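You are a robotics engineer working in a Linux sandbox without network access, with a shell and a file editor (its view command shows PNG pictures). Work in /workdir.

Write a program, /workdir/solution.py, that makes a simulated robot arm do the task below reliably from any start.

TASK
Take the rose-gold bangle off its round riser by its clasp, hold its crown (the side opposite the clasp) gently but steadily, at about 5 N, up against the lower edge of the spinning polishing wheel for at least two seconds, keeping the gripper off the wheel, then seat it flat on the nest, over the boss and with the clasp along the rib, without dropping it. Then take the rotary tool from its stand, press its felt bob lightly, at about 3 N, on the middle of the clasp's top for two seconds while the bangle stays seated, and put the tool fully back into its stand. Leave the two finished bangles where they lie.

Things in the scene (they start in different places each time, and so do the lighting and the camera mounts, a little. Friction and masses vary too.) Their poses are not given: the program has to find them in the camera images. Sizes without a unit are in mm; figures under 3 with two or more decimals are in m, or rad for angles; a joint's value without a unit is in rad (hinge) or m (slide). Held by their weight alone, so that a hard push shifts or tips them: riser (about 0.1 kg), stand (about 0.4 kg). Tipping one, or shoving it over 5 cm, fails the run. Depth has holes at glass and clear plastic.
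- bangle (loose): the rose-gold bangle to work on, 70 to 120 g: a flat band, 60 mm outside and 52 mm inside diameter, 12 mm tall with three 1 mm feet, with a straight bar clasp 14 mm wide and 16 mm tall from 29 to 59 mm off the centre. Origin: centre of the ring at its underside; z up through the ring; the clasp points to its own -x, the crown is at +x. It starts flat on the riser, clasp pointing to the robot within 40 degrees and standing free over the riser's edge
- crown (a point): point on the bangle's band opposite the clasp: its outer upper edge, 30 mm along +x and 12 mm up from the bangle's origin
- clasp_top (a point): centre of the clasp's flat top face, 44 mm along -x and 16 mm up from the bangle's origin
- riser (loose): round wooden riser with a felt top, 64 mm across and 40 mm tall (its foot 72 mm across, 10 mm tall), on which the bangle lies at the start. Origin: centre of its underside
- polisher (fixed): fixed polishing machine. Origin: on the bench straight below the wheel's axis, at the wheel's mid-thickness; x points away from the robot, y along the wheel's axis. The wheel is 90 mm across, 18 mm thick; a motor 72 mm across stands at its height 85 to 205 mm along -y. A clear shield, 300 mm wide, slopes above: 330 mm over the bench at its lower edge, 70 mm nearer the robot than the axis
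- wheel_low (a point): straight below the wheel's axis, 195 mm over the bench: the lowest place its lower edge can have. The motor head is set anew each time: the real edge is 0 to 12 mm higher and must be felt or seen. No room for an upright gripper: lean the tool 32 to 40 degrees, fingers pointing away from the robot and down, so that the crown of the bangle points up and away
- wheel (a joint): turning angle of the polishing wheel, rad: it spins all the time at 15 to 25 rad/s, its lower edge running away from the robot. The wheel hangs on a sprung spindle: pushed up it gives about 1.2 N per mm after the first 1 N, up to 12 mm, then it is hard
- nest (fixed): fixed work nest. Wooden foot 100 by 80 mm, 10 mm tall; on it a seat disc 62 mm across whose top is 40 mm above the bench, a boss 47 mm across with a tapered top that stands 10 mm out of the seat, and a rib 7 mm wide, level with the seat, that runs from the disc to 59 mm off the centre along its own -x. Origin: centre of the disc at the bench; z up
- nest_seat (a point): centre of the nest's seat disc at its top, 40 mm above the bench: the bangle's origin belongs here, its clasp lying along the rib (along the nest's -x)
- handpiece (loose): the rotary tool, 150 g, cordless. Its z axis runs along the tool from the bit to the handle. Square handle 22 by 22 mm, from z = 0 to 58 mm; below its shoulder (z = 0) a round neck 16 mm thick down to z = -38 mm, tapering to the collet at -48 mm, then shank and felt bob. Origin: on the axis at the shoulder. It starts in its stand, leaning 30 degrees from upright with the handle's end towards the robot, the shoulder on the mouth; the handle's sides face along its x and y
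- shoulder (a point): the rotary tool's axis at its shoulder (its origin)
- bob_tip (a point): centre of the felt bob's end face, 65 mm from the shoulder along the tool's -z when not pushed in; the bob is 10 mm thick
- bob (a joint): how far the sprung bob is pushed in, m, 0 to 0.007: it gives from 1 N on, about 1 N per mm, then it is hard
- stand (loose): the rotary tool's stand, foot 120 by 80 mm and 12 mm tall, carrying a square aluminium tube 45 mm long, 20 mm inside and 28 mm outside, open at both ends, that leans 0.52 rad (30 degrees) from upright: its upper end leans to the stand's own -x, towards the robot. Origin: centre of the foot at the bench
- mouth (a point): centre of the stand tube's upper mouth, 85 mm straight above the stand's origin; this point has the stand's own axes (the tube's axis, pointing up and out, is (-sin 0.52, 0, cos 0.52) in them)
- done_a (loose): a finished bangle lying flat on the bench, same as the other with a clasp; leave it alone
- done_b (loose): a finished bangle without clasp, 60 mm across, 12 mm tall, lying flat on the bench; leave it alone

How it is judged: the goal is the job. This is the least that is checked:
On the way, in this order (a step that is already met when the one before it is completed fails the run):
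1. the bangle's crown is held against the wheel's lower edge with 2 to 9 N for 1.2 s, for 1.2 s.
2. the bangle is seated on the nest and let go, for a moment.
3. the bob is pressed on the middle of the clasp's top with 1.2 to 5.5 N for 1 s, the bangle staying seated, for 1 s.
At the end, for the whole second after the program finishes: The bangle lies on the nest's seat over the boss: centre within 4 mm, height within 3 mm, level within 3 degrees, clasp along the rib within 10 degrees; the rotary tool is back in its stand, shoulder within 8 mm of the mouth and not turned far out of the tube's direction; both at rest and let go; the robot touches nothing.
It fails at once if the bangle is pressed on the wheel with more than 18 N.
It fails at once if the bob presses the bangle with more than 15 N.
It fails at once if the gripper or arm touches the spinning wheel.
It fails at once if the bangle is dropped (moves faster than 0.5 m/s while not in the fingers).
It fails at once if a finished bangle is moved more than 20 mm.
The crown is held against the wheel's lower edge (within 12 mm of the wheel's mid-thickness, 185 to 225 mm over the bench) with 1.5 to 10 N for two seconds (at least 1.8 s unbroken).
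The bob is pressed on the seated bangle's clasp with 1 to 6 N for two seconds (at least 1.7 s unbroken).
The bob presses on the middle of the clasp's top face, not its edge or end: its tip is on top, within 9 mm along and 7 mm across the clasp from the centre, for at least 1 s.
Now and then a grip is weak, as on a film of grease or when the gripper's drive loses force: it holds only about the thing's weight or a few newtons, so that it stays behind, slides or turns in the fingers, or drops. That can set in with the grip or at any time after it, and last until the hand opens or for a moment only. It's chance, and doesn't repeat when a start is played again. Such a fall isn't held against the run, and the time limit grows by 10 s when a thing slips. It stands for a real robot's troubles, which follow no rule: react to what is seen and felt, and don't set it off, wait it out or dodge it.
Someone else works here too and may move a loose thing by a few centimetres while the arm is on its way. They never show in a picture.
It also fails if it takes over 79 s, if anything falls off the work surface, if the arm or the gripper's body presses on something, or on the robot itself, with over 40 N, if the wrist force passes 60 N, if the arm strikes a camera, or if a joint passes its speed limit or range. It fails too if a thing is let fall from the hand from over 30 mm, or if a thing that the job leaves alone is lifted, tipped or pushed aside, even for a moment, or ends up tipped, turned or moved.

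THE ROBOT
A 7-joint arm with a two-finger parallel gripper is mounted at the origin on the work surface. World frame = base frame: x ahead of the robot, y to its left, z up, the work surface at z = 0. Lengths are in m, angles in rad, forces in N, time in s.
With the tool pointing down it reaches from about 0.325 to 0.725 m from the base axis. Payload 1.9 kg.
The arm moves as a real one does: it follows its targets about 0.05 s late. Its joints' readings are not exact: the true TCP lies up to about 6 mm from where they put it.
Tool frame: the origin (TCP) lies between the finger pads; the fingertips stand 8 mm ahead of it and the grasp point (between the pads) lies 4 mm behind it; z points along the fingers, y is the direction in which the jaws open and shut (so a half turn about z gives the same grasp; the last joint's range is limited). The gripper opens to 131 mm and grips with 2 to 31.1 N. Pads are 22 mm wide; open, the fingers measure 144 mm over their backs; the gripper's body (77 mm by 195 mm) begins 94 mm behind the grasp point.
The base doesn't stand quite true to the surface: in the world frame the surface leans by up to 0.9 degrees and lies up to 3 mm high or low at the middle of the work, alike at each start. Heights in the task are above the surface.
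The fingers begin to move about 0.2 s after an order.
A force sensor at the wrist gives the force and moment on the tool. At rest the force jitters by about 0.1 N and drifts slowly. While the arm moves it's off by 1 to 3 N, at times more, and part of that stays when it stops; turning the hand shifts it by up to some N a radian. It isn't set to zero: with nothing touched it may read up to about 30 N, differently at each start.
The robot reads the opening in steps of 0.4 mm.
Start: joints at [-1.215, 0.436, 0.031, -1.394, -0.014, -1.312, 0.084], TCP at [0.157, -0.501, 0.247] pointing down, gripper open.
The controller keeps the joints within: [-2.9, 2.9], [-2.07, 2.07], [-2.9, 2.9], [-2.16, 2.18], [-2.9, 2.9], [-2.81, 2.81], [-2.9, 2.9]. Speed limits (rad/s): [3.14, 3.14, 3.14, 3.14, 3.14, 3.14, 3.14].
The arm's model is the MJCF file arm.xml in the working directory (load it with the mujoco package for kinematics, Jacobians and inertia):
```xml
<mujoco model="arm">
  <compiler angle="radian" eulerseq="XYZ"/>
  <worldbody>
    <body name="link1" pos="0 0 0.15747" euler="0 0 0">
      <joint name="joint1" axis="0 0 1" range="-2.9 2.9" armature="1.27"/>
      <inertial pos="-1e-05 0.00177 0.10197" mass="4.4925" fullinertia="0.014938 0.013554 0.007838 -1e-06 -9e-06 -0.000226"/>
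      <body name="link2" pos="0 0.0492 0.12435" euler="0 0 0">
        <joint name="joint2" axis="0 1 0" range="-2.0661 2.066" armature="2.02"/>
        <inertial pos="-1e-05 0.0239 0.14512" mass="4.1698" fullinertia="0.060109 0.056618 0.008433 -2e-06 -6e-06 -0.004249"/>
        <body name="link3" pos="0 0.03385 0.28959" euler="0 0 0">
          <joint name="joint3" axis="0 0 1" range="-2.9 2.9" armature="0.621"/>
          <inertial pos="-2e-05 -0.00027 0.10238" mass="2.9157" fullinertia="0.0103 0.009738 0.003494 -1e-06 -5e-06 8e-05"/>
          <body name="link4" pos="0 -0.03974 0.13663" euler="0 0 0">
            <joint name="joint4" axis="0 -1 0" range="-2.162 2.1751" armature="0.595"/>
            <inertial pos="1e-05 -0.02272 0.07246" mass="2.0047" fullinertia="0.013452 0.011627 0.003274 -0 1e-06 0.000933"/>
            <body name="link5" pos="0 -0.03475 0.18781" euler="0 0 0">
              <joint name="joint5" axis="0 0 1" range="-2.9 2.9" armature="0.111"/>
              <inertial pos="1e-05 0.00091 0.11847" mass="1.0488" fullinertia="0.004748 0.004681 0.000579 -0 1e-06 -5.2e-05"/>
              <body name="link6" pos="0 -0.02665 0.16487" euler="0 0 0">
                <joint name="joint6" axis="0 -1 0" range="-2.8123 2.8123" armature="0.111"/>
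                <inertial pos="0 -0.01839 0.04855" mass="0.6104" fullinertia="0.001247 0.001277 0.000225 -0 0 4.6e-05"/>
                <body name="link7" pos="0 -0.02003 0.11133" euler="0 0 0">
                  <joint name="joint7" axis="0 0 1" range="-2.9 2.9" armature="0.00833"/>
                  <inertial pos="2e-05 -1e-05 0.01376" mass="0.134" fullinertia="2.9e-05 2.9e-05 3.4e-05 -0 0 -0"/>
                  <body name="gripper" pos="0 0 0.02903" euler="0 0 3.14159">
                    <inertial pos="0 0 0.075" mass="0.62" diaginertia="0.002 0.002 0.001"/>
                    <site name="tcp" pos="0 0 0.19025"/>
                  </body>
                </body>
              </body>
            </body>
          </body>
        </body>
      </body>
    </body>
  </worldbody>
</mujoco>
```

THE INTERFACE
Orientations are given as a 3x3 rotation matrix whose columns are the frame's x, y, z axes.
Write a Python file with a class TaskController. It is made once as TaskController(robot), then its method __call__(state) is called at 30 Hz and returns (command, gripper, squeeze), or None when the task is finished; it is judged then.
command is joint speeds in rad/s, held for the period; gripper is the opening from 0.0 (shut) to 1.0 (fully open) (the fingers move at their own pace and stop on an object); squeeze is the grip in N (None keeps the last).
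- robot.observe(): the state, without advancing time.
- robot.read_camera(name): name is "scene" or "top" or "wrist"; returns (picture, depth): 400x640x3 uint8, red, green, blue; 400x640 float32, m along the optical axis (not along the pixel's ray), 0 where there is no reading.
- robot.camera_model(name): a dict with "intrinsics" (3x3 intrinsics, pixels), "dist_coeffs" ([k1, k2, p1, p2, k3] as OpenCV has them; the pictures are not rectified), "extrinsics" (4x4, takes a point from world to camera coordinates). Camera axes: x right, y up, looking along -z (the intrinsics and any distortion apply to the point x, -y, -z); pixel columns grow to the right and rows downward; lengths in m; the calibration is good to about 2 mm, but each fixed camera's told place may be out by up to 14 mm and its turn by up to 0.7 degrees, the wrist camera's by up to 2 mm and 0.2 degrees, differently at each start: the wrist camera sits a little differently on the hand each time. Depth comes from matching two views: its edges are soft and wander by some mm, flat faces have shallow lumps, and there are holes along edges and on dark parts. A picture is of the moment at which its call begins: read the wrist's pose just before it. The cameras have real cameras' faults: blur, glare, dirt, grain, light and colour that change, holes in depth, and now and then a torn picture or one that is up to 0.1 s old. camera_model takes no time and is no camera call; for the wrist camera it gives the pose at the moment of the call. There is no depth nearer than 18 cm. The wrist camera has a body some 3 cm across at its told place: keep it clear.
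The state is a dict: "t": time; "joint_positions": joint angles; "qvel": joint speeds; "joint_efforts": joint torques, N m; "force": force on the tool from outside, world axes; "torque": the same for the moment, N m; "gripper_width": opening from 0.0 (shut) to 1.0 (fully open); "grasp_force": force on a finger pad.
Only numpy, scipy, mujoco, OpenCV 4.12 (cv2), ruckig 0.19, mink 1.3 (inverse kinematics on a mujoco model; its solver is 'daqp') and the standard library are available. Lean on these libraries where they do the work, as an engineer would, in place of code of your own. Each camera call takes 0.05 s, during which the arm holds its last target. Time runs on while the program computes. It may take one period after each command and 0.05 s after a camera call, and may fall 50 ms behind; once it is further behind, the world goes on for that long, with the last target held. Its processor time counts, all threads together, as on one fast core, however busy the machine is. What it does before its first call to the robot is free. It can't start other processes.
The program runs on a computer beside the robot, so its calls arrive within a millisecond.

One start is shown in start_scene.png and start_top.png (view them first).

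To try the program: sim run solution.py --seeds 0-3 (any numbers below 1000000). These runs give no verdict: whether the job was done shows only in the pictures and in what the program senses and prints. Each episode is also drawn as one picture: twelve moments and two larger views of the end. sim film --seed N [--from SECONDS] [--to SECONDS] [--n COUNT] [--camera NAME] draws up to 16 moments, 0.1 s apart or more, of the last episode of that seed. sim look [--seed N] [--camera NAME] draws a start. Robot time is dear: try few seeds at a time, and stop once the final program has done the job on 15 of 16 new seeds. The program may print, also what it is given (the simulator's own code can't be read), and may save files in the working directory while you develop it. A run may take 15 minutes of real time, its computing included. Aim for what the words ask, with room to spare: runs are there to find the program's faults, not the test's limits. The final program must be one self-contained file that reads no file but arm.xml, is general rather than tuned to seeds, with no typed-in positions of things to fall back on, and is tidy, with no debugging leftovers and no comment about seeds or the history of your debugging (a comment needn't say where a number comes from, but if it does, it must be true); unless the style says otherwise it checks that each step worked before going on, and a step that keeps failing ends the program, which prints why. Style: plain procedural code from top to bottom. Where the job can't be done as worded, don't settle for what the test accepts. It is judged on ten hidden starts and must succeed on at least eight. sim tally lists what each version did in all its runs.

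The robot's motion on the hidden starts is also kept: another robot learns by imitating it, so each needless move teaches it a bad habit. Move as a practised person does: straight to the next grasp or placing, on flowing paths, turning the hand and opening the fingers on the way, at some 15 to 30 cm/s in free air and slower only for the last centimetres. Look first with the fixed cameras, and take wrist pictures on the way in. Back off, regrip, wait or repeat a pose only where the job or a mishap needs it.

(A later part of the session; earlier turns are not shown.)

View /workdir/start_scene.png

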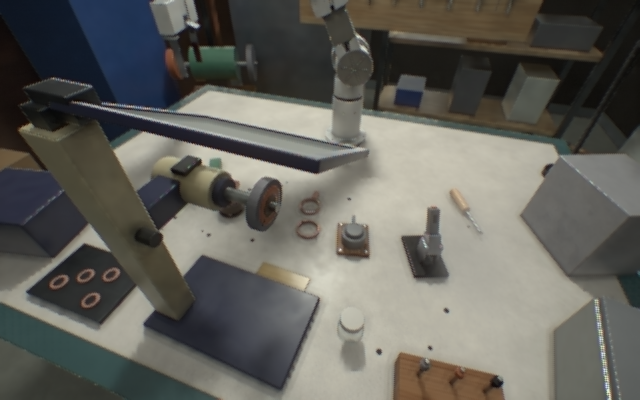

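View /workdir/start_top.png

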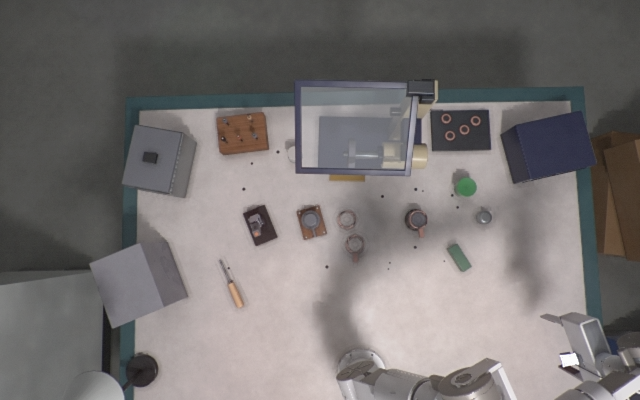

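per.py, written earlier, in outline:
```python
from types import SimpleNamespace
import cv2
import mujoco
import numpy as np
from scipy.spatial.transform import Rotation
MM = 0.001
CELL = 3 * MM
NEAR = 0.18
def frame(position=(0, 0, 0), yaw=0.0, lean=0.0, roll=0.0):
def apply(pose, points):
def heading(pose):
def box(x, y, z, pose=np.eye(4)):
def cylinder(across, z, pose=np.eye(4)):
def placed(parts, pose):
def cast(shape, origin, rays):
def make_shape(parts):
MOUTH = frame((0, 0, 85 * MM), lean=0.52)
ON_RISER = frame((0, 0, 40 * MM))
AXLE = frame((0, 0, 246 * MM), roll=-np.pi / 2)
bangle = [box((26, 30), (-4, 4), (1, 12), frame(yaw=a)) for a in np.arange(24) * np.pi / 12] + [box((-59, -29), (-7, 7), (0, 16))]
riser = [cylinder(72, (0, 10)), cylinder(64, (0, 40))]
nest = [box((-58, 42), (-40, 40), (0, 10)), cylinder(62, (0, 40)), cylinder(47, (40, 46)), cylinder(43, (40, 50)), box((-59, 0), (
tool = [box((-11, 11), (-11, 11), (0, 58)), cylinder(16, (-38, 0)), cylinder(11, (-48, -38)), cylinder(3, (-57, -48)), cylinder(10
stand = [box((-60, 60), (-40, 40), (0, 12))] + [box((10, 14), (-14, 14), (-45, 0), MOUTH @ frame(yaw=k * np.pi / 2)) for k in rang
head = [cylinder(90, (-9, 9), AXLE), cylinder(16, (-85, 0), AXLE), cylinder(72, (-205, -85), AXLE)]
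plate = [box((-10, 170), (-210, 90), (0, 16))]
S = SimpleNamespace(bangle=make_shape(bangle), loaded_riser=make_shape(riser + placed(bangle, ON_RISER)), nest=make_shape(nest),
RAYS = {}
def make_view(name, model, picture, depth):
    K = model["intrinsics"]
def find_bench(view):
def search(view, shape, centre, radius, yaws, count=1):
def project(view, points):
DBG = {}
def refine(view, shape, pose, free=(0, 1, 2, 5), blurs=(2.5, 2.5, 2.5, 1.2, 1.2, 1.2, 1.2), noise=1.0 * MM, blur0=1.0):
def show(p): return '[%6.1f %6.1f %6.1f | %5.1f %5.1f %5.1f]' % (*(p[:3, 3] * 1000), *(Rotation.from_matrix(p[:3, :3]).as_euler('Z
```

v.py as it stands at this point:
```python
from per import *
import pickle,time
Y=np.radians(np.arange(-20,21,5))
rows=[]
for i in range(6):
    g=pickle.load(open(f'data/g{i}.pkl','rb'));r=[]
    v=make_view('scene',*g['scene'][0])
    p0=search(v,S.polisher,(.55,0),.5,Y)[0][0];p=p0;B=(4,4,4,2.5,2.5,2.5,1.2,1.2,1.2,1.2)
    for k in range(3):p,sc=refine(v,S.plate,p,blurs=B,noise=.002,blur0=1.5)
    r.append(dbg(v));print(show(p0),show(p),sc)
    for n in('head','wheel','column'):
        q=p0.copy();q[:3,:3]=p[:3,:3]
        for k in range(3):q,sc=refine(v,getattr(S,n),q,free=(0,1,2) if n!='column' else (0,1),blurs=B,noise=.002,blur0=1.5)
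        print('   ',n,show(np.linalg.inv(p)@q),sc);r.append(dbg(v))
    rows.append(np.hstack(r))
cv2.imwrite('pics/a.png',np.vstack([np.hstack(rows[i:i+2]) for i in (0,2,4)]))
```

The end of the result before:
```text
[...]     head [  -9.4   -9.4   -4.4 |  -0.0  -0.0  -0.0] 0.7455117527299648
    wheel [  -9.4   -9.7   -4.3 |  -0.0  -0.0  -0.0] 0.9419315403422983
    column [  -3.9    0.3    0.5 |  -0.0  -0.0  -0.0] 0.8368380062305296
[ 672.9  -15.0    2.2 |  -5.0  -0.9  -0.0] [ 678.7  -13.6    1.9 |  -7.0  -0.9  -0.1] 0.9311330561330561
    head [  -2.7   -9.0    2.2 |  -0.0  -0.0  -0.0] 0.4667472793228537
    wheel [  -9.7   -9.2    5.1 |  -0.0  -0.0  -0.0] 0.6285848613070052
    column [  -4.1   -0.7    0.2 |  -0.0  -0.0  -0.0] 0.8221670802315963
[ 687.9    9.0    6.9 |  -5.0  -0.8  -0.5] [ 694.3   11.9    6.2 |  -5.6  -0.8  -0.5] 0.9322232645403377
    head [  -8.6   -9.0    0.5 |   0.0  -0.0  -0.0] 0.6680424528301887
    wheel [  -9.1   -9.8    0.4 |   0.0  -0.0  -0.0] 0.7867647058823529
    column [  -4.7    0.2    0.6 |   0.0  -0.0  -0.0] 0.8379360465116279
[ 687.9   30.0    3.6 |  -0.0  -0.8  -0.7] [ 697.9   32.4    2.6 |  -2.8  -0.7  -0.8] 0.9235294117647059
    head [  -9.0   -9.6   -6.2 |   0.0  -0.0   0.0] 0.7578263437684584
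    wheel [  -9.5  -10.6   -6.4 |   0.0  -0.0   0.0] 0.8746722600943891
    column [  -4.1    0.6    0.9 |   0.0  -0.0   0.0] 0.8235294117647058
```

```bash
cd /workdir; cat > ik.py <<'E'
from per import *
import mink
np.set_printoptions(precision=2,suppress=True,linewidth=160)
DT=1/30
M=mujoco.MjModel.from_xml_path('arm.xml')
def run(w,gain,wx,wy,wyaw,verbose):
    c=mink.Configuration(M);c.update(np.array([-1.215, 0.436, 0.031, -1.394, -0.014, -1.312, 0.084]))
    task=mink.FrameTask('tcp','site',1.,.3);post=mink.PostureTask(M,np.array(w)*1e-3,gain=gain);lim=[mink.ConfigurationLimit(M)]
    X=np.array([.157,-.501,.247,-1.267,0]);L=.66
    P=[[.42,-.16,.1,.3,0],[.42,-.16,.045,.3,0],[.42,-.16,.08,.3,0],[wx-.057,wy,.14,wyaw,L],[wx-.057,wy,.16,wyaw,L],[.42,.17,.08,-.3,0],[.42,.17,.045,-.3,0],[.44,.3,.17,.3,.52],[.47,.31,.1,.3,.52],[.43,.29,.18,.3,.52],[.42,.17,.16,.3,0]]
    out=[]
    for p in P:
        p=np.array(p);n=int((max(np.linalg.norm(p[:3]-X[:3]),.25*abs(p[3:]-X[3:]).max())/.25+.45)*30);vm=0;em=0
        for s in np.linspace(0,1,n):
            s=s*s*(3-2*s);x=X+(p-X)*s;T=frame(x[:3],x[3],x[4])@np.diag([1,-1,-1,1.]);task.set_target(mink.SE3.from_matrix(T));q=c.q.copy()
            post.set_target(q*[1,1,0,1,0,1,1])
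            for i in range(2):c.integrate_inplace(mink.solve_ik(c,[task,post],DT,'daqp',limits=lim),DT)
            vm=np.maximum(vm,abs(c.q-q)/DT);em=max(em,np.linalg.norm(c.get_transform_frame_to_world('tcp','site').translation()-x[:3]))
        X=p;out.append(vm.max())
        if verbose:print(p,c.q,vm,round(em*1000,1))
    return np.array(out)
for w,g in (([3,3,3,3,3,3,3],.02),([3,3,3,3,8,3,3],.02),([3,3,6,3,6,3,3],.01)):
    print(w,g)
    for a in ((.65,-.03,.15),(.65,.04,-.15),(.69,0,.12)):print(run(w,g,*a,False))
run([3]*7,.02,.65,-.03,.15,True)
E
python ik.py
```

```text
[3, 3, 3, 3, 3, 3, 3] 0.02
[0.51 0.34 0.26 0.84 0.17 1.51 0.26 0.73 0.45 0.44 1.18]
[0.51 0.34 0.26 1.5  0.17 0.84 0.26 0.73 0.45 0.44 1.18]
[0.51 0.34 0.26 0.74 0.16 1.02 0.26 0.73 0.45 0.44 1.18]
[3, 3, 3, 3, 8, 3, 3] 0.02
[0.57 0.34 0.26 0.9  0.18 1.64 0.25 1.06 0.37 0.39 1.39]
[0.57 0.34 0.26 1.56 0.18 0.84 0.25 1.05 0.37 0.39 1.39]
[0.57 0.34 0.26 0.76 0.17 1.05 0.25 1.06 0.37 0.39 1.39]
[3, 3, 6, 3, 6, 3, 3] 0.01
[0.6  0.34 0.26 0.85 0.17 1.45 0.25 0.8  0.43 0.44 1.17]
[0.6  0.34 0.26 1.53 0.18 0.85 0.25 0.8  0.42 0.43 1.16]
[0.6  0.34 0.26 0.75 0.17 1.04 0.25 0.8  0.43 0.44 1.17]
[ 0.42 -0.16  0.1   0.3   0.  ] [-0.45  0.41  0.22 -1.91 -0.12 -0.84 -0.47] [0.5  0.19 0.2  0.51 0.1  0.34 0.37] 0.0
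[ 0.42 -0.16  0.04  0.3   0.  ] [-0.37  0.52  0.13 -1.94 -0.1  -0.69 -0.49] [0.13 0.26 0.16 0.08 0.07 0.34 0.07] 0.0
[ 0.42 -0.16  0.08  0.3   0.  ] [-0.35  0.46  0.09 -1.9  -0.06 -0.78 -0.53] [0.07 0.17 0.09 0.1  0.09 0.26 0.08] 0.0
[ 0.59 -0.03  0.14  0.15  0.66] [-0.28  0.36  0.28 -2.05  0.31 -0.1  -0.51] [0.08 0.18 0.26 0.2  0.46 0.84 0.12] 0.0
[ 0.59 -0.03  0.16  0.15  0.66] [-0.28  0.32  0.27 -2.04  0.26 -0.15 -0.45] [0.03 0.12 0.04 0.06 0.12 0.17 0.15] 0.0
[ 0.42  0.17  0.08 -0.3   0.  ] [ 0.57  0.52 -0.13 -1.82  0.09 -0.8   0.69] [1.51 0.25 1.22 0.23 0.5  0.78 1.35] 0.0
[ 0.42  0.17  0.04 -0.3   0.  ] [ 0.53  0.57 -0.08 -1.86  0.07 -0.71  0.71] [0.07 0.15 0.1  0.1  0.07 0.26 0.06] 0.0
[0.44 0.3  0.17 0.3  0.52] [ 1.08  0.36 -0.32 -2.02 -0.4  -0.34  0.85] [0.73 0.31 0.34 0.22 0.64 0.51 0.23] 0.0
[0.47 0.31 0.1  0.3  0.52] [ 1.05  0.57 -0.36 -1.99 -0.32 -0.15  0.8 ] [0.07 0.45 0.07 0.07 0.16 0.42 0.13] 0.0
[0.43 0.29 0.18 0.3  0.52] [ 1.18  0.35 -0.43 -2.02 -0.29 -0.36  0.76] [0.24 0.44 0.14 0.07 0.15 0.41 0.13] 0.0
[0.42 0.17 0.16 0.3  0.  ] [ 0.53  0.39 -0.08 -1.75  0.04 -1.01  0.14] [1.12 0.25 0.76 0.48 0.74 1.05 1.18] 0.0
```

```bash
cd /workdir; cat >> per.py <<'E'

def redness(picture):
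    colour = np.log(picture.astype(np.float32) + 12)
    return colour[..., 0] - colour[..., 1]

def rose_matches(view, level, yaws, count):
    cell = 2 * MM
    x, y = np.meshgrid(np.arange(0.2, 0.85, cell), np.arange(-0.6, 0.6, cell))
    spots = apply(view.bench, np.dstack([x, y, np.full_like(x, level)]))
    pixels = project(view, spots.reshape(-1, 3)).reshape(*x.shape, 2).astype(np.float32)
    plan = cv2.remap(redness(view.picture), pixels, None, cv2.INTER_LINEAR)
    half = 32
    u, v = np.meshgrid(*[np.arange(-half, half + 1) * cell] * 2)
    outline = (cast(S.bangle, np.array([0, 0, 20.0]), np.dstack([u, v, np.full_like(u, -20.0)])) > 0).astype(np.float32)
    outline = cv2.GaussianBlur(outline, (0, 0), 0.8) - cv2.GaussianBlur(outline, (0, 0), 3)
    outline /= (outline ** 2).sum()
    scores = np.array([cv2.filter2D(plan, -1, cv2.warpAffine(outline, cv2.getRotationMatrix2D((half, half), -np.degrees(yaw), 1), outline.shape)) for yaw in yaws])
    found = []
    for _ in range(count):
        k, row, col = np.unravel_index(scores.argmax(), scores.shape)
        found.append((view.bench @ frame((x[row, col], y[row, col], 0), yaws[k]), scores[k, row, col]))
        scores[:, max(row - 20, 0):row + 21, max(col - 20, 0):col + 21] = -np.inf
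    return found
E
cat > v.py <<'E'
from per import *
import pickle,time
Y=np.radians(np.arange(-80,81,10))
for i in range(6):
    g=pickle.load(open(f'data/g{i}.pkl','rb'))
    v=make_view('top',*g['top'][0]);t=time.time();f=rose_matches(v,.052,Y,4);print(time.time()-t)
    for p,s in f:
        u,w=project(v,apply(p,[[0,0,.045]]))[0].astype(int);W=np.s_[w-5:w+6,u-5:u+6];d=v.depth[W]
        print(show(p),round(float(s),3),np.median(apply(np.linalg.inv(v.bench)@v.pose,(v.rays[W]*d[...,None])[d>0])[:,2]).round(3))
E
OMP_NUM_THREADS=1 python v.py
```

```text
0.21821808815002441
[ 492.0 -212.0    3.3 | -10.0  -0.1  -0.4] 0.164 0.042
[ 440.0    0.0    2.2 | -40.0   0.1  -0.4] 0.162 0.001
[ 508.0  154.0    1.2 |  20.0  -0.3  -0.2] 0.096 0.048
[ 514.0   14.0    1.9 |   0.0  -0.2  -0.3] 0.095 -0.0
0.21068048477172852
[ 452.0 -140.0  -12.0 |   0.0  -0.6   0.2] 0.176 0.039
[ 412.0   18.0  -11.2 | -40.0  -0.5  -0.2] 0.14 0.0
[ 526.0   46.0  -12.2 |   0.0  -0.6   0.2] 0.08 -0.003
[ 800.0 -308.0  -15.9 | -40.0  -0.5  -0.2] 0.079 0.012
0.19763851165771484
[ 458.0 -202.0    4.3 |  10.0  -0.7  -0.7] 0.165 0.038
[ 420.0  -14.0    2.2 | -50.0   0.2  -0.9] 0.149 0.005
[ 486.0  156.0   -0.7 |   0.0  -0.6  -0.8] 0.104 0.044
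[ 632.0 -332.0    4.3 |  70.0  -0.9   0.3] 0.091 0.0
0.21321415901184082
[ 500.0 -174.0   -0.6 |  20.0  -0.7  -0.0] 0.17 0.037
[ 420.0   24.0   -0.6 |  20.0  -0.7  -0.0] 0.159 0.0
[ 430.0  230.0   -1.7 |  70.0  -0.5   0.5] 0.081 0.0
[ 656.0 -350.0   -1.5 | -40.0  -0.3  -0.6] 0.079 -0.004
0.20229244232177734
[ 446.0 -154.0  -10.0 |  20.0  -0.7  -0.1] 0.161 0.041
[ 406.0    2.0  -10.6 | -20.0  -0.5  -0.6] 0.127 -0.0
[ 531.9  332.0  -14.1 |  80.0  -0.5   0.6] 0.122 0.079
[ 579.9  306.0  -14.5 | -60.0   0.0  -0.7] 0.103 0.0
0.21001911163330078
[ 454.0 -194.0   -6.9 | -20.0  -0.3  -0.5] 0.16 0.04
[ 426.0  -14.0   -7.8 |  40.0  -0.6   0.0] 0.151 -0.001
[ 664.0 -362.0   -7.6 | -30.0  -0.2  -0.6] 0.082 0.0
[ 598.0 -432.0   -6.6 | -60.0   0.1  -0.6] 0.079 0.001
```

```bash
cd /workdir; cat > solution.py <<'E'
"""Polish a bangle's crown on the wheel, seat it on the nest and buff its clasp.

The job is the function do_job at the end. Every step that moves the arm is a
generator that yields one command per control period.
"""
from types import SimpleNamespace

import cv2
import mink
import mujoco
import numpy as np
import ruckig
from scipy.spatial.transform import Rotation

cv2.setNumThreads(1)
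inv = np.linalg.inv

MM = 0.001
PERIOD = 1 / 30
FULL_OPENING = 131 * MM
SQUEEZE = 31.0
FAST, NEARBY, CAREFUL = 0.28, 0.15, 0.07    # hand speeds, m/s
CELL = 3 * MM                               # height map resolution
UPRIGHT = (0, 1, 2, 5)                      # freedoms of a standing thing: x, y, z, yaw


class JobFailed(Exception):
    """A step could not be done; the message says why."""


# ---------------------------------------------------------------- geometry

def frame(position=(0, 0, 0), yaw=0.0, lean=0.0, roll=0.0):
    """A 4x4 pose. A positive lean raises its x axis."""
    pose = np.eye(4)
    pose[:3, :3] = Rotation.from_euler("ZYX", [yaw, -lean, roll]).as_matrix()
    pose[:3, 3] = position
    return pose


def shift(x=0.0, y=0.0, z=0.0):
    """A translation given in mm."""
    pose = np.eye(4)
    pose[:3, 3] = np.array([x, y, z]) * MM
    return pose


def coordinates(pose):
    """The x, y, z, yaw, lean and roll of a pose."""
    return np.r_[pose[:3, 3], Rotation.from_matrix(pose[:3, :3]).as_euler("ZYX") * [1, -1, 1]]


def apply(pose, points):
    return np.asarray(points) @ pose[:3, :3].T + pose[:3, 3]


def distance(a, b):
    return np.linalg.norm(a[:3, 3] - b[:3, 3])


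# The "hand" frame is the tool frame turned half about x, so that its z points
# back along the fingers and an upright hand has the world's axes.
FLIP = np.diag([1.0, -1, -1, 1])
ON_SEAT = shift(z=40)                       # bangle on the riser or on the nest
CROWN = shift(30, 0, 12)
CLASP_TOP = shift(-44, 0, 16)
CLASP_GRIP = shift(-45, 0, 3)
MOUTH = frame((0, 0, 85 * MM), lean=0.52)
BOB_TIP = shift(z=-65)
HANDLE_GRIP = shift(z=24)
WHEEL_LEAN = np.radians(38)


# ---------------------------------------------------------------- shapes of the things

def box(x, y, z, pose=np.eye(4)):
    """A box from its spans in mm."""
    spans = np.array([x, y, z]) * MM
    return mujoco.mjtGeom.mjGEOM_BOX, np.ptp(spans, axis=1) / 2, pose @ frame(spans.mean(axis=1))


def cylinder(across, z, pose=np.eye(4)):
    size = np.array([across, z[1] - z[0], 0]) * MM / 2
    return mujoco.mjtGeom.mjGEOM_CYLINDER, size, pose @ shift(z=np.mean(z))


def placed(parts, pose):
    return [(kind, size, pose @ local) for kind, size, local in parts]


def cast(shape, origin, rays):
    """The multiples of the rays at which they meet the shape, negative where they miss."""
    flat = np.ascontiguousarray(rays, dtype=float).ravel()
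    count = len(flat) // 3
    reach = np.empty(count)
    mujoco.mj_multiRay(shape.model, shape.data, np.array(origin, dtype=float), flat, None, True, -1,
                       np.empty(count, np.int32), reach, None, count, 100.0)
    return reach.reshape(rays.shape[:-1])


def heights_from_above(shape, x, y):
    far = 20.0
    reach = cast(shape, (0, 0, far), np.dstack([x, y, np.full_like(x, -far)]))
    return np.where(reach > 0, far * (1 - reach), 0)


def make_shape(parts):
    """A model to cast rays at, its corners, and a coarse plan of its heights."""
    spec = mujoco.MjSpec()
    signs = 2 * np.array(list(np.ndindex(2, 2, 2))) - 1
    corners = []
    for kind, size, pose in parts:
        quat = Rotation.from_matrix(pose[:3, :3]).as_quat(scalar_first=True)
        spec.worldbody.add_geom(type=kind, size=size, pos=pose[:3, 3], quat=quat)
        corners.append(apply(pose, signs * (size if size[2] else size[[0, 0, 1]])))
    model = spec.compile()
    shape = SimpleNamespace(model=model, data=mujoco.MjData(model), corners=np.vstack(corners))
    mujoco.mj_forward(model, shape.data)
    low, high = shape.corners.min(axis=0) - 12 * MM, shape.corners.max(axis=0) + 12 * MM
    x, y = np.meshgrid(np.linspace(low[0], high[0], 21), np.linspace(low[1], high[1], 17))
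    shape.plan = np.dstack([x, y, heights_from_above(shape, x, y)]).reshape(-1, 3)
    return shape


BANGLE_PARTS = [box((-59, -29), (-7, 7), (0, 16))] + [
    box((26, 30), (-4, 4), (1, 12), frame(yaw=k * np.pi / 12)) for k in range(24)]
RISER_PARTS = [cylinder(72, (0, 10)), cylinder(64, (0, 40))]
NEST_PARTS = [box((-58, 42), (-40, 40), (0, 10)), box((-59, 0), (-3.5, 3.5), (10, 40)),
              cylinder(62, (0, 40)), cylinder(47, (40, 46)), cylinder(43, (40, 50))]
TOOL_PARTS = [box((-11, 11), (-11, 11), (0, 58)), cylinder(16, (-38, 0)), cylinder(11, (-48, -38)),
              cylinder(3, (-57, -48)), cylinder(10, (-65, -57))]
STAND_PARTS = [box((-60, 60), (-40, 40), (0, 12)),
               box((-4, 27), (14, 19), (12, 70)), box((-4, 27), (-19, -14), (12, 70))] + [
    box((10, 14), (-14, 14), (-45, 0), MOUTH @ frame(yaw=k * np.pi / 2)) for k in range(4)]
# The polisher's base plate and column were measured in the depth pictures.
BASE_PARTS = [box((0, 180), (-200, 100), (0, 16)), box((100, 150), (-185, -135), (16, 120))]
AXLE = frame((0, 0, 246 * MM), roll=-np.pi / 2)
HEAD_PARTS = [cylinder(90, (-9, 9), AXLE), cylinder(16, (-85, 0), AXLE), cylinder(72, (-205, -85), AXLE)]

BANGLE = make_shape(BANGLE_PARTS)
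LOADED_RISER = make_shape(RISER_PARTS + placed(BANGLE_PARTS, ON_SEAT))
NEST = make_shape(NEST_PARTS)
TOOL = make_shape(TOOL_PARTS)
STAND = make_shape(STAND_PARTS)
LOADED_STAND = make_shape(STAND_PARTS + placed(TOOL_PARTS, MOUTH))
POLISHER = make_shape(BASE_PARTS + HEAD_PARTS)
POLISHER_BASE = make_shape(BASE_PARTS)


# ---------------------------------------------------------------- seeing

def take_view(job, name):
    """A rectified picture and depth, with the camera's pose (z ahead) and the bench's in it."""
    hand = hand_pose(job, job.robot.observe())
    camera = job.robot.camera_model(name)
    picture, depth = job.robot.read_camera(name)
    return make_view(job, name, camera, picture, depth, hand)


def make_view(job, name, camera, picture, depth, hand):
    matrix, distortion = camera["intrinsics"], np.asarray(camera["dist_coeffs"])
    rows, columns = depth.shape
    if distortion.any():
        maps = cv2.initUndistortRectifyMap(matrix, distortion, None, matrix, (columns, rows), cv2.CV_32FC1)
        picture = cv2.remap(picture, *maps, cv2.INTER_LINEAR)
        depth = cv2.remap(depth, *maps, cv2.INTER_NEAREST)
    raw = depth
    if name == "wrist":
        # The gripper is too near for depth, and smears the depth round its outline.
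        labels = cv2.connectedComponents((depth == 0).astype(np.uint8))[1]
        gripper = (labels == labels[-1, columns // 2]) & (depth == 0)
        depth = np.where(cv2.dilate(gripper.astype(np.uint8), np.ones((7, 7))) > 0, 0, depth)
    if name not in job.rays:
        u, v = np.meshgrid(np.arange(columns), np.arange(rows))
        job.rays[name] = (np.dstack([u, v, np.ones_like(u)]) @ inv(matrix).T).astype(np.float32)
    view = SimpleNamespace(picture=picture, depth=depth, raw=raw, matrix=matrix, rays=job.rays[name], hand=hand,
                           pose=inv(camera["extrinsics"]) @ FLIP,
                           noise=1 * MM if name == "wrist" else 2 * MM)
    view.bench = find_bench(view)
    return view


def points_in(view, window):
    depth = view.depth[window]
    return apply(view.pose, (view.rays[window] * depth[..., None])[depth > 0])


def project(view, points):
    local = apply(inv(view.pose), points)
    return (local / np.maximum(local[..., 2:], 0.02)) @ view.matrix[:2].T


def find_bench(view):
    points = points_in(view, np.s_[::6, ::6])
    points = points[(abs(points[:, 2]) < 0.035) & (points[:, 0] > 0.1) & (np.hypot(*points.T[:2]) < 0.75)]
    if len(points) < 100:
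        return np.eye(4)
    terms = np.c_[points[:, :2], np.ones(len(points))]
    plane = np.array([0, 0, np.median(points[:, 2])])
    for tolerance in (8 * MM, 5 * MM, 4 * MM, 3 * MM):
        on = abs(points[:, 2] - terms @ plane) < tolerance
        plane = np.linalg.lstsq(terms[on], points[on, 2], rcond=None)[0]
    return frame((0, 0, plane[2]), lean=plane[0], roll=plane[1])


def search(view, shape, centre, radius, yaws):
    """The pose on the bench at which the shape's plan best matches the height map."""
    top = shape.plan[:, 2].max()
    border = int(np.linalg.norm(shape.plan[:, :2], axis=1).max() / CELL) + 2
    side = 2 * (int(radius / CELL) + border) + 1
    corner = np.float32(centre[:2]) - np.float32(side // 2 * CELL)
    cloud = cv2.transform(view.rays * view.depth[..., None], (inv(view.bench) @ view.pose)[:3])
    cells = (cloud[..., :2] - corner) / CELL + 0.5
    keep = cv2.inRange(cells, (0, 0), (side - 0.01, side - 0.01)) > 0
    keep &= (view.depth > 0) & (cloud[..., 2] < top + 0.02)
    height = np.full((side, side), -1, np.float32)
    np.maximum.at(height.ravel(), cells[keep].astype(int) @ [1, side], cloud[..., 2][keep])
    height = np.where(height > -1, height, cv2.dilate(height, np.ones((2, 2))))
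    likely = cv2.dilate(height, np.ones((9, 9))) > 0.75 * top
    likely[:border] = likely[-border:] = likely[:, :border] = likely[:, -border:] = False
    likely[side // 2, side // 2] = True
    spots = np.flatnonzero(likely)
    expected = shape.plan[:, 2].astype(np.float32)
    costs = []
    for yaw in yaws:
        offsets = np.rint(apply(frame(yaw=yaw), shape.plan)[:, :2] / CELL).astype(int) @ [1, side]
        found = height.ravel()[spots[:, None] + offsets]
        gaps = np.minimum(abs(found - expected) / (8 * MM + 0.1 * expected), 1)
        costs.append(np.where(found > -1, gaps, np.float32(0.55)).mean(axis=1))
    turn, spot = np.unravel_index(np.argmin(costs), (len(yaws), len(spots)))
    row, column = divmod(spots[spot], side)
    return view.bench @ frame((corner[0] + column * CELL, corner[1] + row * CELL, 0), yaws[turn])


def smooth(image, sigma):
    return cv2.GaussianBlur(image.astype(np.float32), (0, 0), sigma)


def refine(view, shape, pose, free=UPRIGHT, blurs=(3, 2.5, 2.5, 2, 1.2, 1.2, 1.2, 1.2)):
    """Move the shape until its drawn depth matches the seen one (Gauss-Newton, coarse to fine).

    Returns the pose and the share of the shape's pixels that agree with it.
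    """
    pixels = project(view, apply(pose, shape.corners))
    low = np.maximum(pixels.min(axis=0) - 9, 0).astype(int)
    high = np.minimum(pixels.max(axis=0) + 9, view.depth.shape[::-1]).astype(int)
    if np.any(high - low < 20):
        return pose, 0.0
    step = 1 + int(np.sqrt(np.prod(high - low)) / 130)
    window = np.s_[low[1]:high[1]:step, low[0]:high[0]:step]
    rays, depth = view.rays[window], view.depth[window]
    valid = depth > 0
    over_bench = inv(view.bench) @ view.pose
    behind = np.minimum(cv2.dilate(smooth(depth, 0.8) / np.maximum(smooth(valid, 0.8), 1e-3), np.ones((7, 7))),
                        over_bench[2, 3] / np.maximum(-rays @ over_bench[2, :3], 0.01))
    free = list(free)
    for sigma in blurs:
        camera = inv(pose) @ view.pose
        reach = cast(shape, camera[:3, 3], rays @ camera[:3, :3].T)
        cover = smooth(reach > 0, np.hypot(sigma, 1))
        use = (cover > 0.03) & valid
        if use.sum() < 60:
            return pose, 0.0
        drawn = smooth(np.where(reach > 0, reach, behind), 1 / step)
        error = smooth(valid * (depth - drawn), sigma)[use] / smooth(valid, sigma)[use]
        dv, du = (slope[use] for slope in np.gradient(smooth(drawn, sigma)))
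        front = smooth(np.maximum(reach, 0), np.hypot(sigma, 1))[use] / cover[use]
        ray = rays[use]
        pull = np.c_[-du, -dv, du * ray[:, 0] + dv * ray[:, 1]] * (view.matrix[0, 0] / step / front)[:, None]
        pull[:, 2] += cover[use]
        pull = pull @ camera[:3, :3].T
        spread = view.noise + 0.6 * np.hypot(du, dv)
        jacobian = np.c_[pull, np.cross(apply(camera, ray * front[:, None]), pull)][:, free] / spread[:, None]
        misfit = error / spread
        weighted = jacobian.T / (1 + (misfit / (1.2 * sigma)) ** 2) ** 1.5
        damping = np.diag(np.repeat([1e5, 1e2], 3)[free])
        twist = np.zeros(6)
        twist[free] = np.linalg.solve(weighted @ jacobian + damping, weighted @ misfit)
        pose = pose @ frame(twist[:3], twist[5], -twist[4], twist[3])
    return pose, float(np.mean(abs(misfit) < 2))


def redness(picture):
    colour = np.log(picture.astype(np.float32) + 12)
    return colour[..., 0] - colour[..., 1]


def rose_rings(view, level, yaws, count):
    """The best matches of the bangle's outline at a height, each with the height seen inside it."""
    cell = 2 * MM
    x, y = np.meshgrid(np.arange(0.2, 0.8, cell), np.arange(-0.6, 0.6, cell))
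    pixels = project(view, apply(view.bench, np.dstack([x, y, np.full_like(x, level)])))
    plan = cv2.remap(redness(view.picture), pixels.astype(np.float32), None, cv2.INTER_LINEAR)
    half = 32
    outline = heights_from_above(BANGLE, *np.meshgrid(*[np.arange(-half, half + 1) * cell] * 2)) > 0
    outline = smooth(outline, 0.8) - smooth(outline, 3)
    turns = [cv2.getRotationMatrix2D((half, half), -np.degrees(yaw), 1) for yaw in yaws]
    scores = np.array([cv2.filter2D(plan, -1, cv2.warpAffine(outline, turn, outline.shape)) for turn in turns])
    rings = []
    for _ in range(count):
        turn, row, column = np.unravel_index(scores.argmax(), scores.shape)
        scores[:, max(row - 20, 0):row + 21, max(column - 20, 0):column + 21] = -np.inf
        u, v = pixels[row, column].astype(int)
        inside = apply(inv(view.bench), points_in(view, np.s_[v - 5:v + 6, u - 5:u + 6]))
        if len(inside):
            rings.append((frame((x[row, column], y[row, column], 0), yaws[turn]), np.median(inside[:, 2])))
    return rings


def locate(view, shape, guess, radius=0.06, turns=range(-30, 31, 10)):
    """The pose and fit of a thing that stands on the bench near the guess."""
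    start = search(view, shape, guess[:2, 3], radius, coordinates(guess)[3] + np.radians(turns))
    return refine(view, shape, start)


# ---------------------------------------------------------------- moving

def hand_pose(job, state):
    job.measured.update(state["joint_positions"])
    return job.measured.get_transform_frame_to_world("tcp", "site").as_matrix() @ FLIP


def move(job, hand, speed):
    """Start a straight leg from the present goal. Legs under way add up, which rounds the corners."""
    change = coordinates(hand) - job.goal
    length = max(np.linalg.norm(change[:3]), 0.25 * abs(change[3:]).max(), 1e-6)
    request = ruckig.InputParameter(1)
    request.target_position = [length]
    request.max_velocity, request.max_acceleration, request.max_jerk = [speed], [0.7], [4.0]
    profile = ruckig.Trajectory(1)
    ruckig.Ruckig(1).calculate(request, profile)
    times = np.arange(PERIOD, profile.duration, PERIOD)
    job.legs.append([change * (1 - profile.at_time(t)[0][0] / length) for t in times])
    job.goal = job.goal + change


def tick(job):
    """Advance the legs by one period and command the joint speeds that follow them."""
    job.legs = [leg for leg in job.legs if leg]
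    job.target = job.goal - sum(leg.pop(0) for leg in job.legs)
    before = job.commanded.q
    job.reach.set_target(mink.SE3.from_matrix(frame(job.target[:3], *job.target[3:]) @ FLIP))
    job.posture.set_target(before * [1, 1, 0, 1, 0, 1, 1])
    for _ in range(2):
        speeds = mink.solve_ik(job.commanded, [job.reach, job.posture], PERIOD / 2, "daqp", limits=job.limits)
        job.commanded.integrate_inplace(speeds, PERIOD / 2)
    yield (job.commanded.q - before) / PERIOD, job.opening / FULL_OPENING, SQUEEZE


def follow(job, until=0.0):
    """Follow the legs until only `until` seconds of them are left."""
    while max(map(len, job.legs), default=0) * PERIOD > until:
        yield from tick(job)


def go(job, hand, speed, until=0.0):
    move(job, hand, speed)
    yield from follow(job, until)


def wait(job, seconds):
    for _ in range(round(seconds / PERIOD)):
        yield from tick(job)


def goal_pose(job):
    return frame(job.goal[:3], *job.goal[3:])


def resting_force(job, seconds=0.2):
    readings = []
    for _ in range(round(seconds / PERIOD)):
        yield from tick(job)
        readings.append(job.state["force"])
    return np.mean(readings, axis=0)


def press(job, direction, force, seconds, travel):
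    """Feel along a direction for a sprung contact and hold the force on it. Says whether it held."""
    yield from wait(job, 0.1)
    zero = yield from resting_force(job)
    advance, speed, held, felt = 0.0, 0.0, 0.0, 0.0
    while held < seconds:
        felt += 0.5 * ((zero - job.state["force"]) @ direction - felt)
        speed += 0.5 * (np.clip(3 * MM * (force - felt), -0.03, 0.015) - speed)
        advance += speed * PERIOD
        if advance > travel:
            return False
        job.goal[:3] += direction * speed * PERIOD
        held = held + PERIOD if abs(felt - force) < (0.4 if held else 0.2) * force else 0.0
        yield from tick(job)
    return True


def touch_down(job, direction, travel, force=3.0):
    """Creep along a direction until something stops the hand. Returns the way gone."""
    zero = job.state["force"]
    advance = 0.0
    while advance < travel and (zero - job.state["force"]) @ direction < force:
        advance += 0.012 * PERIOD
        job.goal[:3] += direction * 0.012 * PERIOD
        yield from tick(job)
    return advance


def close_on(job, width):
    """Shut the fingers. Says whether they stopped on something of the given width."""
    job.opening = 0.0
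    yield from wait(job, 0.3)
    widths = []
    while len(widths) < 4 or (np.ptp(widths[-4:]) > 0.5 * MM and len(widths) < 40):
        yield from tick(job)
        widths.append(job.state["gripper_width"] * FULL_OPENING)
    return abs(widths[-1] - width) < 3 * MM


def let_go(job, opening):
    job.opening = opening
    yield from wait(job, 0.35)


# ---------------------------------------------------------------- the job

def survey(job):
    scene, top = take_view(job, "scene"), take_view(job, "top")
    ahead = frame((0.5, 0, 0))
    for name, shape, turns in (("nest", NEST, range(-60, 61, 15)), ("stand", LOADED_STAND, range(-60, 91, 15)),
                               ("polisher", POLISHER, range(-24, 25, 6))):
        pose = search(scene, shape, (0.5, 0), 0.45, np.radians(turns))
        pose, fit = refine(scene, POLISHER_BASE if name == "polisher" else shape, pose)
        note(name, pose, fit)
        setattr(job, name, inv(scene.bench) @ pose)
    rings = rose_rings(top, 52 * MM, np.radians(range(-80, 81, 10)), 5)
    job.riser = [pose for pose, height in rings if 0.025 < height < 0.06 and distance(pose, job.nest) > 0.07][0]
    note("riser", job.riser, 0)


def do_job(job):
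    survey(job)
    job.opening = 42 * MM
    yield from go(job, job.riser @ ON_SEAT @ CLASP_GRIP @ shift(z=65), FAST, 0.15)
    view = take_view(job, "wrist")
    riser, fit = locate(view, LOADED_RISER, job.riser)
    bangle, fit = refine(view, BANGLE, riser @ ON_SEAT)
    note("bangle", bangle, fit)
    yield from go(job, bangle @ CLASP_GRIP @ shift(z=25), NEARBY, 0.2)
    view = take_view(job, "wrist")
    riser, fit = refine(view, LOADED_RISER, bangle @ inv(ON_SEAT))
    bangle, fit = refine(view, BANGLE, riser @ ON_SEAT)
    note("bangle", bangle, fit)
    yield from go(job, bangle @ CLASP_GRIP, CAREFUL, 0.15)
    note("closed", bangle, (yield from close_on(job, 14 * MM)))
    take_view(job, "wrist")
    held = inv(CLASP_GRIP)
    yield from go(job, shift(z=35) @ goal_pose(job), NEARBY, 0.25)
    take_view(job, "wrist")

    def under_wheel(x, z):
        return job.polisher @ frame((x * MM, 0, z * MM), lean=WHEEL_LEAN) @ inv(held @ CROWN)
    yield from go(job, under_wheel(-25, 175), FAST, 0.15)
    view = take_view(job, "wrist")
    job.polisher, fit = locate(view, POLISHER_BASE, job.polisher, 0.03, [0])
    note("polisher", job.polisher, fit)
    yield from go(job, under_wheel(0, 191), CAREFUL)
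    take_view(job, "wrist")
    ok = yield from press(job, np.array([0, 0, 1.0]), 5.0, 2.3, 0.028)
    note("pressed", inv(job.polisher) @ hand_pose(job, job.state) @ held @ CROWN, ok)
    yield from go(job, under_wheel(-8, 180), CAREFUL, 0.2)
    take_view(job, "wrist")
    yield from go(job, job.nest @ ON_SEAT @ shift(z=35) @ inv(held), FAST, 0.1)
    view = take_view(job, "wrist")
    job.nest, fit = locate(view, NEST, job.nest, 0.03, [0])
    note("nest", job.nest, fit)
    yield from go(job, job.nest @ ON_SEAT @ shift(z=16) @ inv(held), CAREFUL, 0.1)
    view = take_view(job, "wrist")
    job.nest, fit = refine(view, NEST, job.nest)
    note("nest", job.nest, fit)
    yield from go(job, job.nest @ ON_SEAT @ shift(z=2.5) @ inv(held), 0.04)
    note("down", job.nest, (yield from touch_down(job, np.array([0, 0, -1.0]), 6 * MM)))
    yield from let_go(job, 48 * MM)
    yield from go(job, shift(z=45) @ goal_pose(job), NEARBY, 0.2)
    view = take_view(job, "wrist")
    job.nest, fit = refine(view, NEST, job.nest)
    bangle, fit = refine(view, BANGLE, job.nest @ ON_SEAT, range(6))
    note("seated", inv(job.nest) @ bangle, fit)

    over = job.stand @ MOUTH @ shift(z=100)
    move(job, shift(z=(over[2, 3] - job.goal[2]) / MM) @ goal_pose(job), FAST)
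    yield from wait(job, 0.1)
    yield from go(job, over, FAST, 0.15)
    job.stand, fit = locate(take_view(job, "wrist"), LOADED_STAND, job.stand)
    note("stand", job.stand, fit)
    yield from go(job, job.stand @ MOUTH @ shift(z=75), NEARBY, 0.15)
    view = take_view(job, "wrist")
    job.stand, fit = refine(view, LOADED_STAND, job.stand)
    note("stand", job.stand, fit)
    yield from go(job, job.stand @ MOUTH @ HANDLE_GRIP, NEARBY, 0.15)
    note("closed", job.stand, (yield from close_on(job, 22 * MM)))
    take_view(job, "wrist")
    held = inv(HANDLE_GRIP)
    yield from go(job, goal_pose(job) @ shift(z=85), NEARBY, 0.2)
    take_view(job, "wrist")
    spot = frame((bangle @ CLASP_TOP)[:3, 3], job.goal[3])
    yield from go(job, spot @ shift(z=20) @ inv(held @ BOB_TIP), FAST, 0.15)
    view = take_view(job, "wrist")
    tool, fit = refine(view, TOOL, view.hand @ held, (0, 1, 2, 4))
    note("tool", inv(view.hand) @ tool, fit)
    yield from go(job, spot @ shift(z=4) @ inv(held @ BOB_TIP), CAREFUL)
    ok = yield from press(job, np.array([0, 0, -1.0]), 3.0, 2.3, 0.014)
    note("pressed", inv(spot) @ hand_pose(job, job.state) @ held @ BOB_TIP, ok)
    take_view(job, "wrist")
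    yield from go(job, shift(z=50) @ goal_pose(job), NEARBY, 0.45)
    yield from go(job, job.stand @ MOUTH @ shift(z=85) @ inv(held), FAST, 0.1)
    view = take_view(job, "wrist")
    stand, fit = locate(view, STAND, job.stand)
    note("stand", stand, fit)
    tool, fit = refine(view, TOOL, view.hand @ held, (0, 1, 2, 4))
    note("tool", inv(view.hand) @ tool, fit)
    yield from go(job, job.stand @ MOUTH @ shift(z=3) @ inv(held), CAREFUL)
    note("down", job.stand, (yield from touch_down(job, -(job.stand @ MOUTH)[:3, 2], 7 * MM)))
    yield from let_go(job, 48 * MM)
    yield from go(job, goal_pose(job) @ shift(z=65), NEARBY)
    note("stand", *refine(take_view(job, "wrist"), LOADED_STAND, job.stand))


def note(name, pose, value):
    pass


class TaskController:
    def __init__(self, robot):
        model = mujoco.MjModel.from_xml_path("arm.xml")
        job = SimpleNamespace(robot=robot, rays={}, legs=[], opening=FULL_OPENING,
                              measured=mink.Configuration(model), commanded=mink.Configuration(model),
                              reach=mink.FrameTask("tcp", "site", 1.0, 0.3),
                              posture=mink.PostureTask(model, 0.003, gain=0.02))
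        speeds = {model.joint(k).name: 2.4 for k in range(model.njnt)}
        job.limits = [mink.ConfigurationLimit(model, min_distance_from_limits=0.02), mink.VelocityLimit(model, speeds)]
        job.state = robot.observe()
        job.commanded.update(job.state["joint_positions"])
        job.goal = coordinates(hand_pose(job, job.state))
        self.job, self.steps = job, do_job(job)

    def __call__(self, state):
        self.job.state = state
        try:
            return next(self.steps, None)
        except JobFailed as reason:
            print("Stopped:", reason)
            return None
E
cat > hook.py <<'E'

# ---- development hook
import pickle, traceback
_L=SimpleNamespace(log=[],pics=[],notes=[],job=None)
def note(name,pose,value=0):
    c=coordinates(pose);s='%5.2f %-9s [%6.1f %6.1f %6.1f | %5.1f %5.1f %5.1f] %s'%(_L.job.state['t'],name,*(c[:3]*1000),*np.degrees(c[3:]),np.round(value,4));print(s);_L.notes.append(s)
_mv=make_view
def make_view(job,name,camera,picture,depth,hand):
    _L.pics.append((job.state['t'],name,camera,picture,depth,hand));return _mv(job,name,camera,picture,depth,hand)
_TC=TaskController
class TaskController(_TC):
    def __call__(self,state):
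        _L.job=self.job
        try: o=_TC.__call__(self,state)
        except Exception: traceback.print_exc();o=None
        _L.log.append((state,self.job.goal.copy(),getattr(self.job,'target',None),self.job.opening))
        if o is None:
            k='data/r%d.pkl'%int(abs(_L.log[0][0]['force'][0])*1000);print(k);pickle.dump((_L.log,_L.pics,_L.notes),open(k,'wb'))
        return o
E
cat solution.py hook.py > dev.py; sim run dev.py --seeds 0-1
```

```text
seed 0: ran (5.53 s, 0.56 s of it while the program computed)
  peaks (forces smoothed over 0.04 s; joint_speed as a share of its limit): {'wrist_N': 1.26, 'joint_speed': 0.17}
  printed:
    Traceback (most recent call last):
      File "/workdir/dev.py", line 564, in __call__
        try: o=_TC.__call__(self,state)
               ~~~~~~~~~~~~^^^^^^^^^^^^
      File "/workdir/dev.py", line 547, in __call__
        return next(self.steps, None)
      File "/workdir/dev.py", line 452, in do_job
        note("closed", bangle, (yield from close_on(job, 14 * MM)))
        ~~~~^^^^^^^^^^^^^^^^^^^^^^^^^^^^^^^^^^^^^^^^^^^^^^^^^^^^^^^
      File "/workdir/dev.py", line 556, in note
        c=coordinates(pose);s='%5.2f %-9s [%6.1f %6.1f %6.1f | %5.1f %5.1f %5.1f] %s'%(_L.job.state['t'],name,*(c[:3]*1000),*np.degrees(c[3:]),np.round(value,4));print(s);_L.notes.append(s)
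                                                                                                                                               ~~~~~~~~^^^^^^^^^
    numpy._core._exceptions._UFuncOutputCastingError: Cannot cast ufunc 'multiply' output from dtype('float64') to dtype('bool') with casting rule 'same_kind'
     0.00 nest      [ 443.0  174.7    7.0 |  12.5  -0.9   0.3] 1.0
     0.00 stand     [ 499.5  326.6    5.2 |  17.8  -0.9   0.3] 0.9926
     0.00 polisher  [ 666.9  -24.2    2.0 |  -6.6  -0.9  -0.0] 0.95
     0.00 riser     [ 500.0 -174.0    0.0 |  20.0  -0.0   0.0] 0
     2.69 bangle    [ 495.7 -174.3   41.5 |  17.5  -0.7   0.1] 0.9746
     3.21 bangle    [ 495.6 -174.6   41.0 |  17.2  -0.7   0.1] 0.9864
    data/r3612.pkl
seed 1: ran (5.68 s, 0.68 s of it while the program computed)
  peaks (forces smoothed over 0.04 s; joint_speed as a share of its limit): {'wrist_N': 1.28, 'joint_speed': 0.22}
  printed:
    Traceback (most recent call last):
      File "/workdir/dev.py", line 564, in __call__
        try: o=_TC.__call__(self,state)
               ~~~~~~~~~~~~^^^^^^^^^^^^
      File "/workdir/dev.py", line 547, in __call__
        return next(self.steps, None)
      File "/workdir/dev.py", line 452, in do_job
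        note("closed", bangle, (yield from close_on(job, 14 * MM)))
        ~~~~^^^^^^^^^^^^^^^^^^^^^^^^^^^^^^^^^^^^^^^^^^^^^^^^^^^^^^^
      File "/workdir/dev.py", line 556, in note
        c=coordinates(pose);s='%5.2f %-9s [%6.1f %6.1f %6.1f | %5.1f %5.1f %5.1f] %s'%(_L.job.state['t'],name,*(c[:3]*1000),*np.degrees(c[3:]),np.round(value,4));print(s);_L.notes.append(s)
                                                                                                                                               ~~~~~~~~^^^^^^^^^
    numpy._core._exceptions._UFuncOutputCastingError: Cannot cast ufunc 'multiply' output from dtype('float64') to dtype('bool') with casting rule 'same_kind'
     0.00 nest      [ 502.3  153.8   -8.7 | -13.4  -0.4  -0.2] 1.0
     0.00 stand     [ 506.5  320.3   -9.9 |  34.5  -0.4   0.2] 0.9859
     0.00 polisher  [ 675.1   35.2  -10.0 |   6.6  -0.4  -0.0] 0.94
     0.00 riser     [ 452.0 -140.0    0.0 |   0.0  -0.0   0.0] 0
     2.85 bangle    [ 459.2 -155.4   40.3 |  -3.4  -0.6  -0.2] 0.9262
     3.37 bangle    [ 458.8 -156.1   40.2 |  -4.4  -0.6  -0.2] 0.9378
    data/r1036.pkl
seed 0 drawn, picture: /workdir/pics/film_11_0.png
seed 1 drawn, picture: /workdir/pics/film_11_1.png
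2 run
```

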